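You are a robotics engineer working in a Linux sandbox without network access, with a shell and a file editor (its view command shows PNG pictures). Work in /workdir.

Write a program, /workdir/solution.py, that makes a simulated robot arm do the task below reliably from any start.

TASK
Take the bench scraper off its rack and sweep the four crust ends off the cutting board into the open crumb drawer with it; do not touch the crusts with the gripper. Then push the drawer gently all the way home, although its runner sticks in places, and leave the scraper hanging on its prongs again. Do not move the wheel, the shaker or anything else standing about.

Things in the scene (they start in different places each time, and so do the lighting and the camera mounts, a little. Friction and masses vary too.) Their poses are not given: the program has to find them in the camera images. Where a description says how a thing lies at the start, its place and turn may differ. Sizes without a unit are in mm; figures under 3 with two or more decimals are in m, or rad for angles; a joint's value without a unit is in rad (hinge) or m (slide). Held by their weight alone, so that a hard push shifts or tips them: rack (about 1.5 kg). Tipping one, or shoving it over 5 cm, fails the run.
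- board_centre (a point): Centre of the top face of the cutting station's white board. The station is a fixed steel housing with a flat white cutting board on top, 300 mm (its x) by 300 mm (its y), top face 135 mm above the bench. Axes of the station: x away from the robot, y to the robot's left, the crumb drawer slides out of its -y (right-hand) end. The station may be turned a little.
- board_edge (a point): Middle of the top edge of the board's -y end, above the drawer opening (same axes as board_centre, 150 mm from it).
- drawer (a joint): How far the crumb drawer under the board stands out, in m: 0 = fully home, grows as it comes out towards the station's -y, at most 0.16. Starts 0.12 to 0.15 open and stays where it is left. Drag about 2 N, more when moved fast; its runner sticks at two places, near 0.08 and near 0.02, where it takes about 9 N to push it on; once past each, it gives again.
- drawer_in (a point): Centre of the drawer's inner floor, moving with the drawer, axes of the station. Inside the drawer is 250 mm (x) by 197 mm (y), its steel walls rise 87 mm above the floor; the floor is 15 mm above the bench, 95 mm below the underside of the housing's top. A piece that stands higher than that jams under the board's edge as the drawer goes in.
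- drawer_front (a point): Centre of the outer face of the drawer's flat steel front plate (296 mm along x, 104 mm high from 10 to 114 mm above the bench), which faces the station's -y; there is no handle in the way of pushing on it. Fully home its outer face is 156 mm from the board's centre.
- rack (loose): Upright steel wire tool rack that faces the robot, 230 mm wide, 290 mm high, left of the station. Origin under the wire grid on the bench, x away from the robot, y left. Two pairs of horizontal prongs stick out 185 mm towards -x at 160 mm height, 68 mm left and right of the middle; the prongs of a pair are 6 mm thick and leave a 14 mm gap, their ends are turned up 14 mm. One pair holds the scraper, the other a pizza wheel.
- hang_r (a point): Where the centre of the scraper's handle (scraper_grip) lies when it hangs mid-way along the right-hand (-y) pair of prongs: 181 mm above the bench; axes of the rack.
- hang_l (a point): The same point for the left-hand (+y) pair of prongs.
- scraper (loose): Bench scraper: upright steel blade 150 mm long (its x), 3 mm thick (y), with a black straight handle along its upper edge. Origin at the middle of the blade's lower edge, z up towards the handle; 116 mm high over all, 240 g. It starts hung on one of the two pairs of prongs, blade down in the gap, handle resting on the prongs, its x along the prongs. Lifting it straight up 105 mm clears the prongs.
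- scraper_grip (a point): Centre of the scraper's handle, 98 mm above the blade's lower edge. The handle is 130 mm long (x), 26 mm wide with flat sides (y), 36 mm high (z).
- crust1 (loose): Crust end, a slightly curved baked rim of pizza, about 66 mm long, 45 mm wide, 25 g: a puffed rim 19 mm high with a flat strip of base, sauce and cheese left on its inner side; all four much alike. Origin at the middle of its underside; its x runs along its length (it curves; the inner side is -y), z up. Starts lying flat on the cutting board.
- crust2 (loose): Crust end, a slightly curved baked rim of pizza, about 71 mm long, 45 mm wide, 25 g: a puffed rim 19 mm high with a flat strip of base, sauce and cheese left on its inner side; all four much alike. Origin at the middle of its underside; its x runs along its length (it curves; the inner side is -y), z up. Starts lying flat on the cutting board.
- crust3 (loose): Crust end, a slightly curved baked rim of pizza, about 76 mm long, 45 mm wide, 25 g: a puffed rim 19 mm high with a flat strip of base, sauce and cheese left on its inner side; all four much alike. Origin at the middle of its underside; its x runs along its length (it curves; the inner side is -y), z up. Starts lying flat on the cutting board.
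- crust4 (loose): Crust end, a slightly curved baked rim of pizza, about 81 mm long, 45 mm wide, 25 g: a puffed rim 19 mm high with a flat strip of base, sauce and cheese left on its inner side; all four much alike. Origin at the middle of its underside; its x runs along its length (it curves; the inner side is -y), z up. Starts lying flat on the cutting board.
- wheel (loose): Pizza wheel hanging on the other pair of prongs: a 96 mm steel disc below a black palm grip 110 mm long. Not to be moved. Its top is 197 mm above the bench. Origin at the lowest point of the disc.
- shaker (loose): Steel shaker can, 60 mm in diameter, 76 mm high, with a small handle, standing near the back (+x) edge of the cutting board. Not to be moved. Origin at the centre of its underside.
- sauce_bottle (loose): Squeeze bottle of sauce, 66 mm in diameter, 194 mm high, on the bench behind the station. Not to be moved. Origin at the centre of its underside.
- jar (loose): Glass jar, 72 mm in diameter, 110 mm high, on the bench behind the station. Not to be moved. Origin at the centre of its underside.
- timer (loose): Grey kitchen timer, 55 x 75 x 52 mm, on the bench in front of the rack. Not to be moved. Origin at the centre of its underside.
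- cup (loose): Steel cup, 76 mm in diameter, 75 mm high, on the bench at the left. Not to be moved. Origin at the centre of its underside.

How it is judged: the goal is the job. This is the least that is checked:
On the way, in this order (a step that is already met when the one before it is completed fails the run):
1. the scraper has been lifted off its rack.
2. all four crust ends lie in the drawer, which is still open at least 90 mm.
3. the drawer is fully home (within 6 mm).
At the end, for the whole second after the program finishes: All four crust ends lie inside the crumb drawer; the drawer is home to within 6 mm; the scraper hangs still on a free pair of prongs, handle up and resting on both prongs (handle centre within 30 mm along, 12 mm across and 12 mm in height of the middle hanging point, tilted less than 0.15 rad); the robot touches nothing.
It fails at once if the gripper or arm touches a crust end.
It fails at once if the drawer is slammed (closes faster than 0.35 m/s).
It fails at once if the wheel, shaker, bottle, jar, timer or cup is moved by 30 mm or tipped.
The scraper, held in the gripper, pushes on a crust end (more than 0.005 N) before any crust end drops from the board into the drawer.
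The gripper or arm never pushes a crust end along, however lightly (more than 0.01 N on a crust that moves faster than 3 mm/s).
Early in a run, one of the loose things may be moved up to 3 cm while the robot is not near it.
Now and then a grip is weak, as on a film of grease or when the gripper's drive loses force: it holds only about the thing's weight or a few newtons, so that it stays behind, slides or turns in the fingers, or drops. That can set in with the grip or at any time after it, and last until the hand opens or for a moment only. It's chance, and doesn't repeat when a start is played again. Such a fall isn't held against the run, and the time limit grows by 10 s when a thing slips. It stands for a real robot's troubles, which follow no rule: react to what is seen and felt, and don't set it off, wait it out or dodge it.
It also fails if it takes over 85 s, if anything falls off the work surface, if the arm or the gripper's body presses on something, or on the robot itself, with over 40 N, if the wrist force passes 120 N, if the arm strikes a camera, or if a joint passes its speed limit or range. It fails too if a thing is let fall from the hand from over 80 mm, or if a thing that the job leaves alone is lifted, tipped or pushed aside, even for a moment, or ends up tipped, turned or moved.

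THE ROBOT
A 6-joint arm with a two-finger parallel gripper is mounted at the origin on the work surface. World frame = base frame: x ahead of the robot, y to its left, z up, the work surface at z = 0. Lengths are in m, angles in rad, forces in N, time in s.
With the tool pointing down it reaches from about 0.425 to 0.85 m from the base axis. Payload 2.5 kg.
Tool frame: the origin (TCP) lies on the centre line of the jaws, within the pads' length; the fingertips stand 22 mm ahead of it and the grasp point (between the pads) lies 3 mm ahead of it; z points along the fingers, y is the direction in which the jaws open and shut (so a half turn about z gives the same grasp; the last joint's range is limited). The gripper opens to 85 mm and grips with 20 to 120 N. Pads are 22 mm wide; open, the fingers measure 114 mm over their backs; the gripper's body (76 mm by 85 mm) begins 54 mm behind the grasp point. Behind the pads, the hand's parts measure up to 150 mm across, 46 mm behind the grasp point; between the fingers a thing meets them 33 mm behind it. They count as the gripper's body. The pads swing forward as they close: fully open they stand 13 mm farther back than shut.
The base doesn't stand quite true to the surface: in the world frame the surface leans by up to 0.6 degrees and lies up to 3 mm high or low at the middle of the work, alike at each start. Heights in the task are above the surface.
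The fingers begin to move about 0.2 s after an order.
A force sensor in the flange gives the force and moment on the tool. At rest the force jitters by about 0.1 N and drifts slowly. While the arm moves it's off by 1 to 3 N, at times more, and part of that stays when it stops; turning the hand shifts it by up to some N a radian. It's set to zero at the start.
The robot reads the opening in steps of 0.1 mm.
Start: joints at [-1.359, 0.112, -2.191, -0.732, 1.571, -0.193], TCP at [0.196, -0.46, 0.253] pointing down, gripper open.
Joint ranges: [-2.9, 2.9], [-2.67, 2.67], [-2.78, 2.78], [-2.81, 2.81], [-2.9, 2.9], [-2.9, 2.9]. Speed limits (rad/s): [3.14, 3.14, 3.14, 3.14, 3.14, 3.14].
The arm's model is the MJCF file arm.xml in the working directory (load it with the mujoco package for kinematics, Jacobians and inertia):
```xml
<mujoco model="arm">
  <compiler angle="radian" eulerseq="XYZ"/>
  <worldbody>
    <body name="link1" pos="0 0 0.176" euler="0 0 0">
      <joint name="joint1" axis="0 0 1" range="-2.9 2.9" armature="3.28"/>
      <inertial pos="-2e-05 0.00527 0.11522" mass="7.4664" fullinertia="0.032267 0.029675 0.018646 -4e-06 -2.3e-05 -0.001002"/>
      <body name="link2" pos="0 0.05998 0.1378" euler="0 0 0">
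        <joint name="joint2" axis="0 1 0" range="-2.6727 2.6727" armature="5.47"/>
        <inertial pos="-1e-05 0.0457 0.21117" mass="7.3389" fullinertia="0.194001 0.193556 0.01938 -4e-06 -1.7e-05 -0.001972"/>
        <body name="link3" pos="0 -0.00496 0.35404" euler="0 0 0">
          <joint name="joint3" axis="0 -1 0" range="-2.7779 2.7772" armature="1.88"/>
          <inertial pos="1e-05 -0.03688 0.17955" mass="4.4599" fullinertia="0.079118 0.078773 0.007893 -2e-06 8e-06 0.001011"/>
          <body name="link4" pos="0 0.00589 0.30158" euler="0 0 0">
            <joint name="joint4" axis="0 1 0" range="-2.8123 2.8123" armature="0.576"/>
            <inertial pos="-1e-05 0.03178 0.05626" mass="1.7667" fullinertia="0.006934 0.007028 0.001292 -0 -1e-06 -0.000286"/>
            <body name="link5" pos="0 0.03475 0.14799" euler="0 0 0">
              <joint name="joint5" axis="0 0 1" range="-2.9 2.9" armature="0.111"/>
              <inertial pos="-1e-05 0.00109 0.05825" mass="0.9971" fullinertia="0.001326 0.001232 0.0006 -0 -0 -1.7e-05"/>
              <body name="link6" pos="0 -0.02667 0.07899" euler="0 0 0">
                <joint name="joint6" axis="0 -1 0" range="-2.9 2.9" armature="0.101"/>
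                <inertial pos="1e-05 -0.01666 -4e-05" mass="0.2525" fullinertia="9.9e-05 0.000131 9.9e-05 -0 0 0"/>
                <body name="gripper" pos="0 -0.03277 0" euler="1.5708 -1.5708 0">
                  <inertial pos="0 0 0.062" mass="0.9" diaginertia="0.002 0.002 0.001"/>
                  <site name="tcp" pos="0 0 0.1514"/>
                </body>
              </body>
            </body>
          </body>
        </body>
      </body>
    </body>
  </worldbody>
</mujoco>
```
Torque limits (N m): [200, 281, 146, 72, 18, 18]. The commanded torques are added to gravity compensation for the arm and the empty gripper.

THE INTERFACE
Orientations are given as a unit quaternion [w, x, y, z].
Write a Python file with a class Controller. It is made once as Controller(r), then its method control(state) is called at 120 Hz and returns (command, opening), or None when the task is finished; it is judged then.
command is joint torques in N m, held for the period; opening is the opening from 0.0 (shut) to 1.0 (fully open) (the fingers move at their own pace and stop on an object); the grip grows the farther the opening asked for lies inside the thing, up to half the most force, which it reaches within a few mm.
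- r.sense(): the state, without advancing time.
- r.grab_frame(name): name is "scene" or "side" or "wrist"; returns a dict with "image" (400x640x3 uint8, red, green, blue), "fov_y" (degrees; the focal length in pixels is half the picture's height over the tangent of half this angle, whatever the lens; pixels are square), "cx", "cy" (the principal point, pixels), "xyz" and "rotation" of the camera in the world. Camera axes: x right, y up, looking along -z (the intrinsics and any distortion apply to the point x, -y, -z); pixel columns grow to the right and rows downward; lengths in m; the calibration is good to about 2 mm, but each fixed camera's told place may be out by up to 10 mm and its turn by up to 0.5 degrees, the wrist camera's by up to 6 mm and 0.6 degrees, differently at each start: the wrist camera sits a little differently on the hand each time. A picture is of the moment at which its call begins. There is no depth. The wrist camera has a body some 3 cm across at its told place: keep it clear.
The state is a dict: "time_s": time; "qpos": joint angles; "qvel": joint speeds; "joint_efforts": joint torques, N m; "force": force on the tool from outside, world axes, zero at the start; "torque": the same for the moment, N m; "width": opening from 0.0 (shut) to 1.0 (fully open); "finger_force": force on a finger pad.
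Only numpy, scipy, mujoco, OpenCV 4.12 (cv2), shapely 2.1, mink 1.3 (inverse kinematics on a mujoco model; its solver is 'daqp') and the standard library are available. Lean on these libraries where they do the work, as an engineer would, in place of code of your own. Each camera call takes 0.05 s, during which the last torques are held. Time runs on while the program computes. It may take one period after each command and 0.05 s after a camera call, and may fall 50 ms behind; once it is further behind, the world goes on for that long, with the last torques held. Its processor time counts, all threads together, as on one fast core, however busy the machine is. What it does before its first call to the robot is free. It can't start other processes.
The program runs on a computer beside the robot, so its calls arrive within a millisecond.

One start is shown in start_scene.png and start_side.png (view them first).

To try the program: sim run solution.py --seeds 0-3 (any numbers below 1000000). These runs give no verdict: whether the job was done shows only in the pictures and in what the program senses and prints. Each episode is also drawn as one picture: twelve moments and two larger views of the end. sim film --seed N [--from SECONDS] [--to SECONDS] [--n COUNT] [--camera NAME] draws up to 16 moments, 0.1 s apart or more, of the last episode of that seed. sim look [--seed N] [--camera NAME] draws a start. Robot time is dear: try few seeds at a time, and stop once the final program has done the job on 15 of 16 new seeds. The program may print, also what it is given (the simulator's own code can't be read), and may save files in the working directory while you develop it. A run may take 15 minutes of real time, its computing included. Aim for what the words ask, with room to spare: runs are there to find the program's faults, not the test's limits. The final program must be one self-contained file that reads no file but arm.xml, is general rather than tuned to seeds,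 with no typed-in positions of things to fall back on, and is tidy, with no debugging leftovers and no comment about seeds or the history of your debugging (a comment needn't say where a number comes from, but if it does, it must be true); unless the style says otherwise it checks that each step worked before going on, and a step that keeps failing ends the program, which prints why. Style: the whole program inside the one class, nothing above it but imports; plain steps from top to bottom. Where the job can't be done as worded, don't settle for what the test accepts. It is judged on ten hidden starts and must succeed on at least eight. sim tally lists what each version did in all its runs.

View /workdir/start_scene.png

View /workdir/start_side.png

```bash
cd /workdir; ls -la; cat arm.xml; sim --help; nproc; python -V
```

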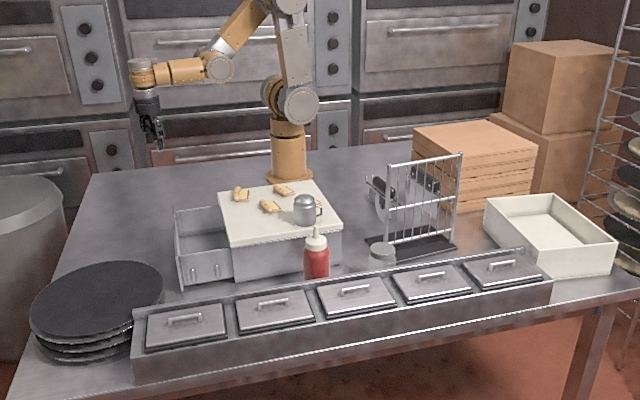

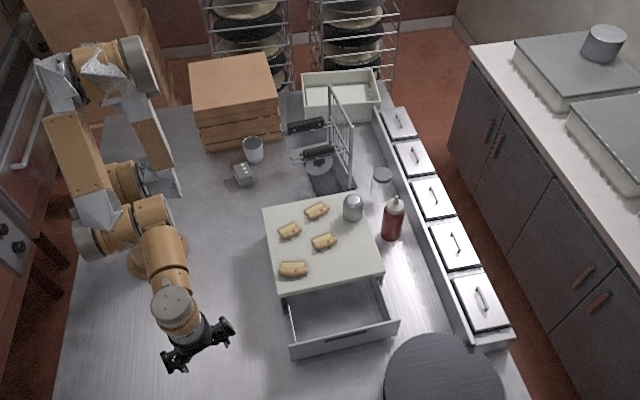

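```text
total 780
drwxr-xr-x  3 agent agent   4096 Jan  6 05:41 .
drwxr-xr-x 23 root  root    4096 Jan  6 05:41 ..
-rw-r--r--  1 agent agent   2103 Jan  1  1970 arm.xml
drwxr-xr-x  2 agent agent   4096 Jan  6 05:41 pics
-rw-r--r--  1 agent agent 385200 Jan  1  1970 start_scene.png
-rw-r--r--  1 agent agent 392940 Jan  1  1970 start_side.png
<mujoco model="arm">
  <compiler angle="radian" eulerseq="XYZ"/>
  <worldbody>
    <body name="link1" pos="0 0 0.176" euler="0 0 0">
      <joint name="joint1" axis="0 0 1" range="-2.9 2.9" armature="3.28"/>
      <inertial pos="-2e-05 0.00527 0.11522" mass="7.4664" fullinertia="0.032267 0.029675 0.018646 -4e-06 -2.3e-05 -0.001002"/>
      <body name="link2" pos="0 0.05998 0.1378" euler="0 0 0">
        <joint name="joint2" axis="0 1 0" range="-2.6727 2.6727" armature="5.47"/>
        <inertial pos="-1e-05 0.0457 0.21117" mass="7.3389" fullinertia="0.194001 0.193556 0.01938 -4e-06 -1.7e-05 -0.001972"/>
        <body name="link3" pos="0 -0.00496 0.35404" euler="0 0 0">
          <joint name="joint3" axis="0 -1 0" range="-2.7779 2.7772" armature="1.88"/>
          <inertial pos="1e-05 -0.03688 0.17955" mass="4.4599" fullinertia="0.079118 0.078773 0.007893 -2e-06 8e-06 0.001011"/>
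          <body name="link4" pos="0 0.00589 0.30158" euler="0 0 0">
            <joint name="joint4" axis="0 1 0" range="-2.8123 2.8123" armature="0.576"/>
            <inertial pos="-1e-05 0.03178 0.05626" mass="1.7667" fullinertia="0.006934 0.007028 0.001292 -0 -1e-06 -0.000286"/>
            <body name="link5" pos="0 0.03475 0.14799" euler="0 0 0">
              <joint name="joint5" axis="0 0 1" range="-2.9 2.9" armature="0.111"/>
              <inertial pos="-1e-05 0.00109 0.05825" mass="0.9971" fullinertia="0.001326 0.001232 0.0006 -0 -0 -1.7e-05"/>
              <body name="link6" pos="0 -0.02667 0.07899" euler="0 0 0">
                <joint name="joint6" axis="0 -1 0" range="-2.9 2.9" armature="0.101"/>
                <inertial pos="1e-05 -0.01666 -4e-05" mass="0.2525" fullinertia="9.9e-05 0.000131 9.9e-05 -0 0 0"/>
                <body name="gripper" pos="0 -0.03277 0" euler="1.5708 -1.5708 0">
                  <inertial pos="0 0 0.062" mass="0.9" diaginertia="0.002 0.002 0.001"/>
                  <site name="tcp" pos="0 0 0.1514"/>
                </body>
              </body>
            </body>
          </body>
        </body>
      </body>
    </body>
  </worldbody>
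</mujoco>usage: sim [-h] {run,look,film,tally} ...

positional arguments:
  {run,look,film,tally}

options:
  -h, --help            show this help message and exit
4
Python 3.13.15
```

```bash
cd /workdir; sim run -h; sim look -h; sim film -h; sim tally; ls pics; for s in 0 1 2 3; do sim look --seed $s; done; sim look --seed 0 --camera wrist; ls pics; python -c "import matplotlib" 
```

```text
usage: sim run [-h] [--seeds SEEDS] [--film] program

positional arguments:
  program

options:
  -h, --help     show this help message and exit
  --seeds SEEDS
  --film
usage: sim look [-h] [--seed SEED] [--camera CAMERA]

options:
  -h, --help       show this help message and exit
  --seed SEED
  --camera CAMERA
usage: sim film [-h] [--seed SEED] [--from START] [--to STOP] [--n N]
                [--camera CAMERA]

options:
  -h, --help       show this help message and exit
  --seed SEED
  --from START
  --to STOP
  --n N
  --camera CAMERA
no runs yet
picture: /workdir/pics/look_1.png
picture: /workdir/pics/look_2.png
picture: /workdir/pics/look_3.png
picture: /workdir/pics/look_4.png
picture: /workdir/pics/look_5.png
look_1.png
look_2.png
look_3.png
look_4.png
look_5.png
Traceback (most recent call last):
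  File "<string>", line 1, in <module>
    import matplotlib
ModuleNotFoundError: No module named 'matplotlib'
```

View /workdir/pics/look_1.png

View /workdir/pics/look_2.png

View /workdir/pics/look_3.png

View /workdir/pics/look_5.png

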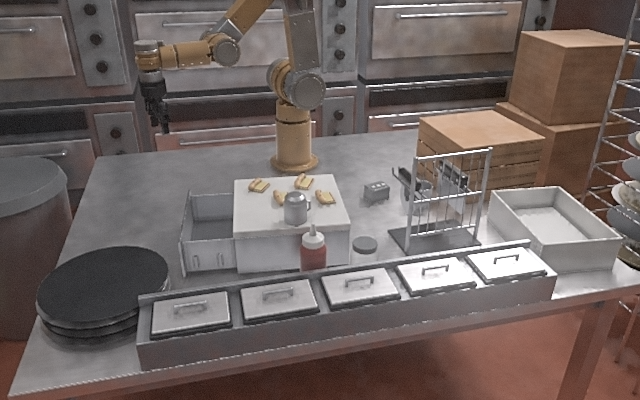

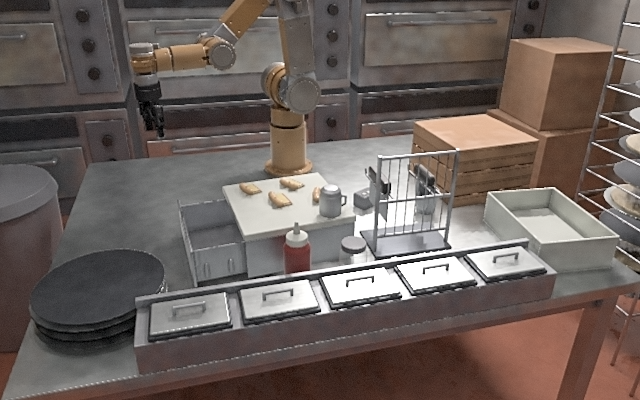

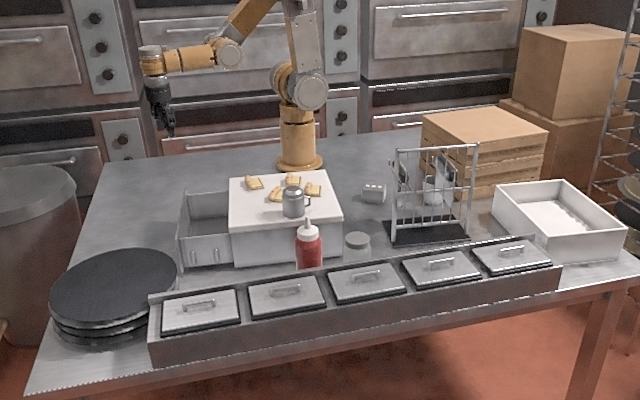

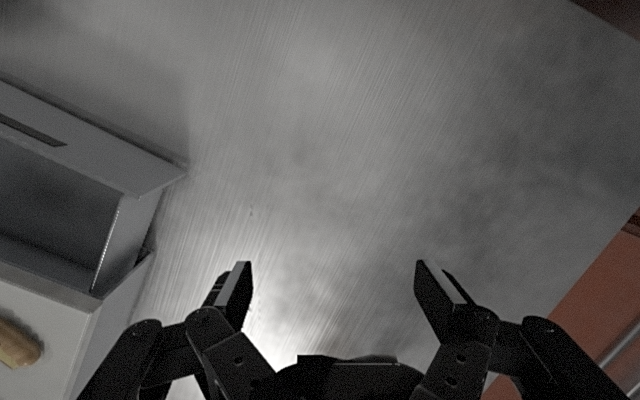

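```bash
cd /workdir; mkdir -p dev; cat > dev/p0.py <<'E'
import numpy as np, pickle, mujoco
class Controller:
    def __init__(s,r):
        m=mujoco.MjModel.from_xml_path('arm.xml'); d=mujoco.MjData(m)
        st=r.sense(); print(st)
        d.qpos[:]=st['qpos']; mujoco.mj_forward(m,d)
        p=d.site_xpos[0]; R=d.site_xmat[0].reshape(3,3); print(p,R)
        for n in ['scene','side','wrist']:
            f=r.grab_frame(n); print(n,{k:v for k,v in f.items() if k!='image'})
        print(R.T@(np.array(f['xyz'])-p))
        pickle.dump((p,R,f),open('dev/p0.pkl','wb'))
    def control(s,st): return None
E
sim run dev/p0.py --seeds 0
```

```text
seed 0: ran (1.45 s)
  peaks (forces smoothed over 0.04 s; joint_speed as a share of its limit): {'wrist_N': 1.3, 'joint_speed': 0.03}
  printed:
    {'time_s': 0.0, 'qpos': array([-1.35943935,  0.11627306, -2.19835697, -0.72689723,  1.57082494,
           -0.19254341]), 'qvel': array([ 0.00155194, -0.00089702, -0.00313323, -0.00129952, -0.00258391,
           -0.00010214]), 'joint_efforts': array([-2.38419042e-01, -2.50589643e+01,  2.03482031e+01, -6.12867067e+00,
           -1.27487744e-02,  9.69140818e-03]), 'force': array([0., 0., 0.]), 'torque': array([-4.45249802e-05, -6.26480696e-04,  3.78964688e-04]), 'finger_force': 0.0, 'width': 0.9993676814988289}
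    [ 0.19557289 -0.45548254  0.24659163] [[ 0.39297498 -0.91954242 -0.00352152]
     [-0.91939901 -0.39297713  0.01656623]
     [-0.01661723 -0.00327243 -0.99985657]]
    scene {'fov_y': 43.56272298324354, 'cx': 323.7883442334074, 'cy': 200.8543188821461, 'xyz': array([ 1.74332629, -0.32943522,  0.80434658]), 'rotation': array([0.67498865, 0.40881929, 0.30958105, 0.53048721])}
    side {'fov_y': 49.856025168052746, 'cx': 327.26519040460886, 'cy': 204.9203819315306, 'xyz': array([ 0.39004725, -0.83718802,  1.10934217]), 'rotation': array([ 0.93674315,  0.33963941, -0.0318829 , -0.07836341])}
    wrist {'fov_y': 71.4322259667827, 'cx': 317.3029523654776, 'cy': 200.0297801353478, 'xyz': array([ 0.23450321, -0.52821977,  0.36629966]), 'rotation': array([-0.19799195,  0.03155698, -0.16288871,  0.96605932])}
    [ 0.08018397 -0.00760575 -0.12103294]
1 run
```

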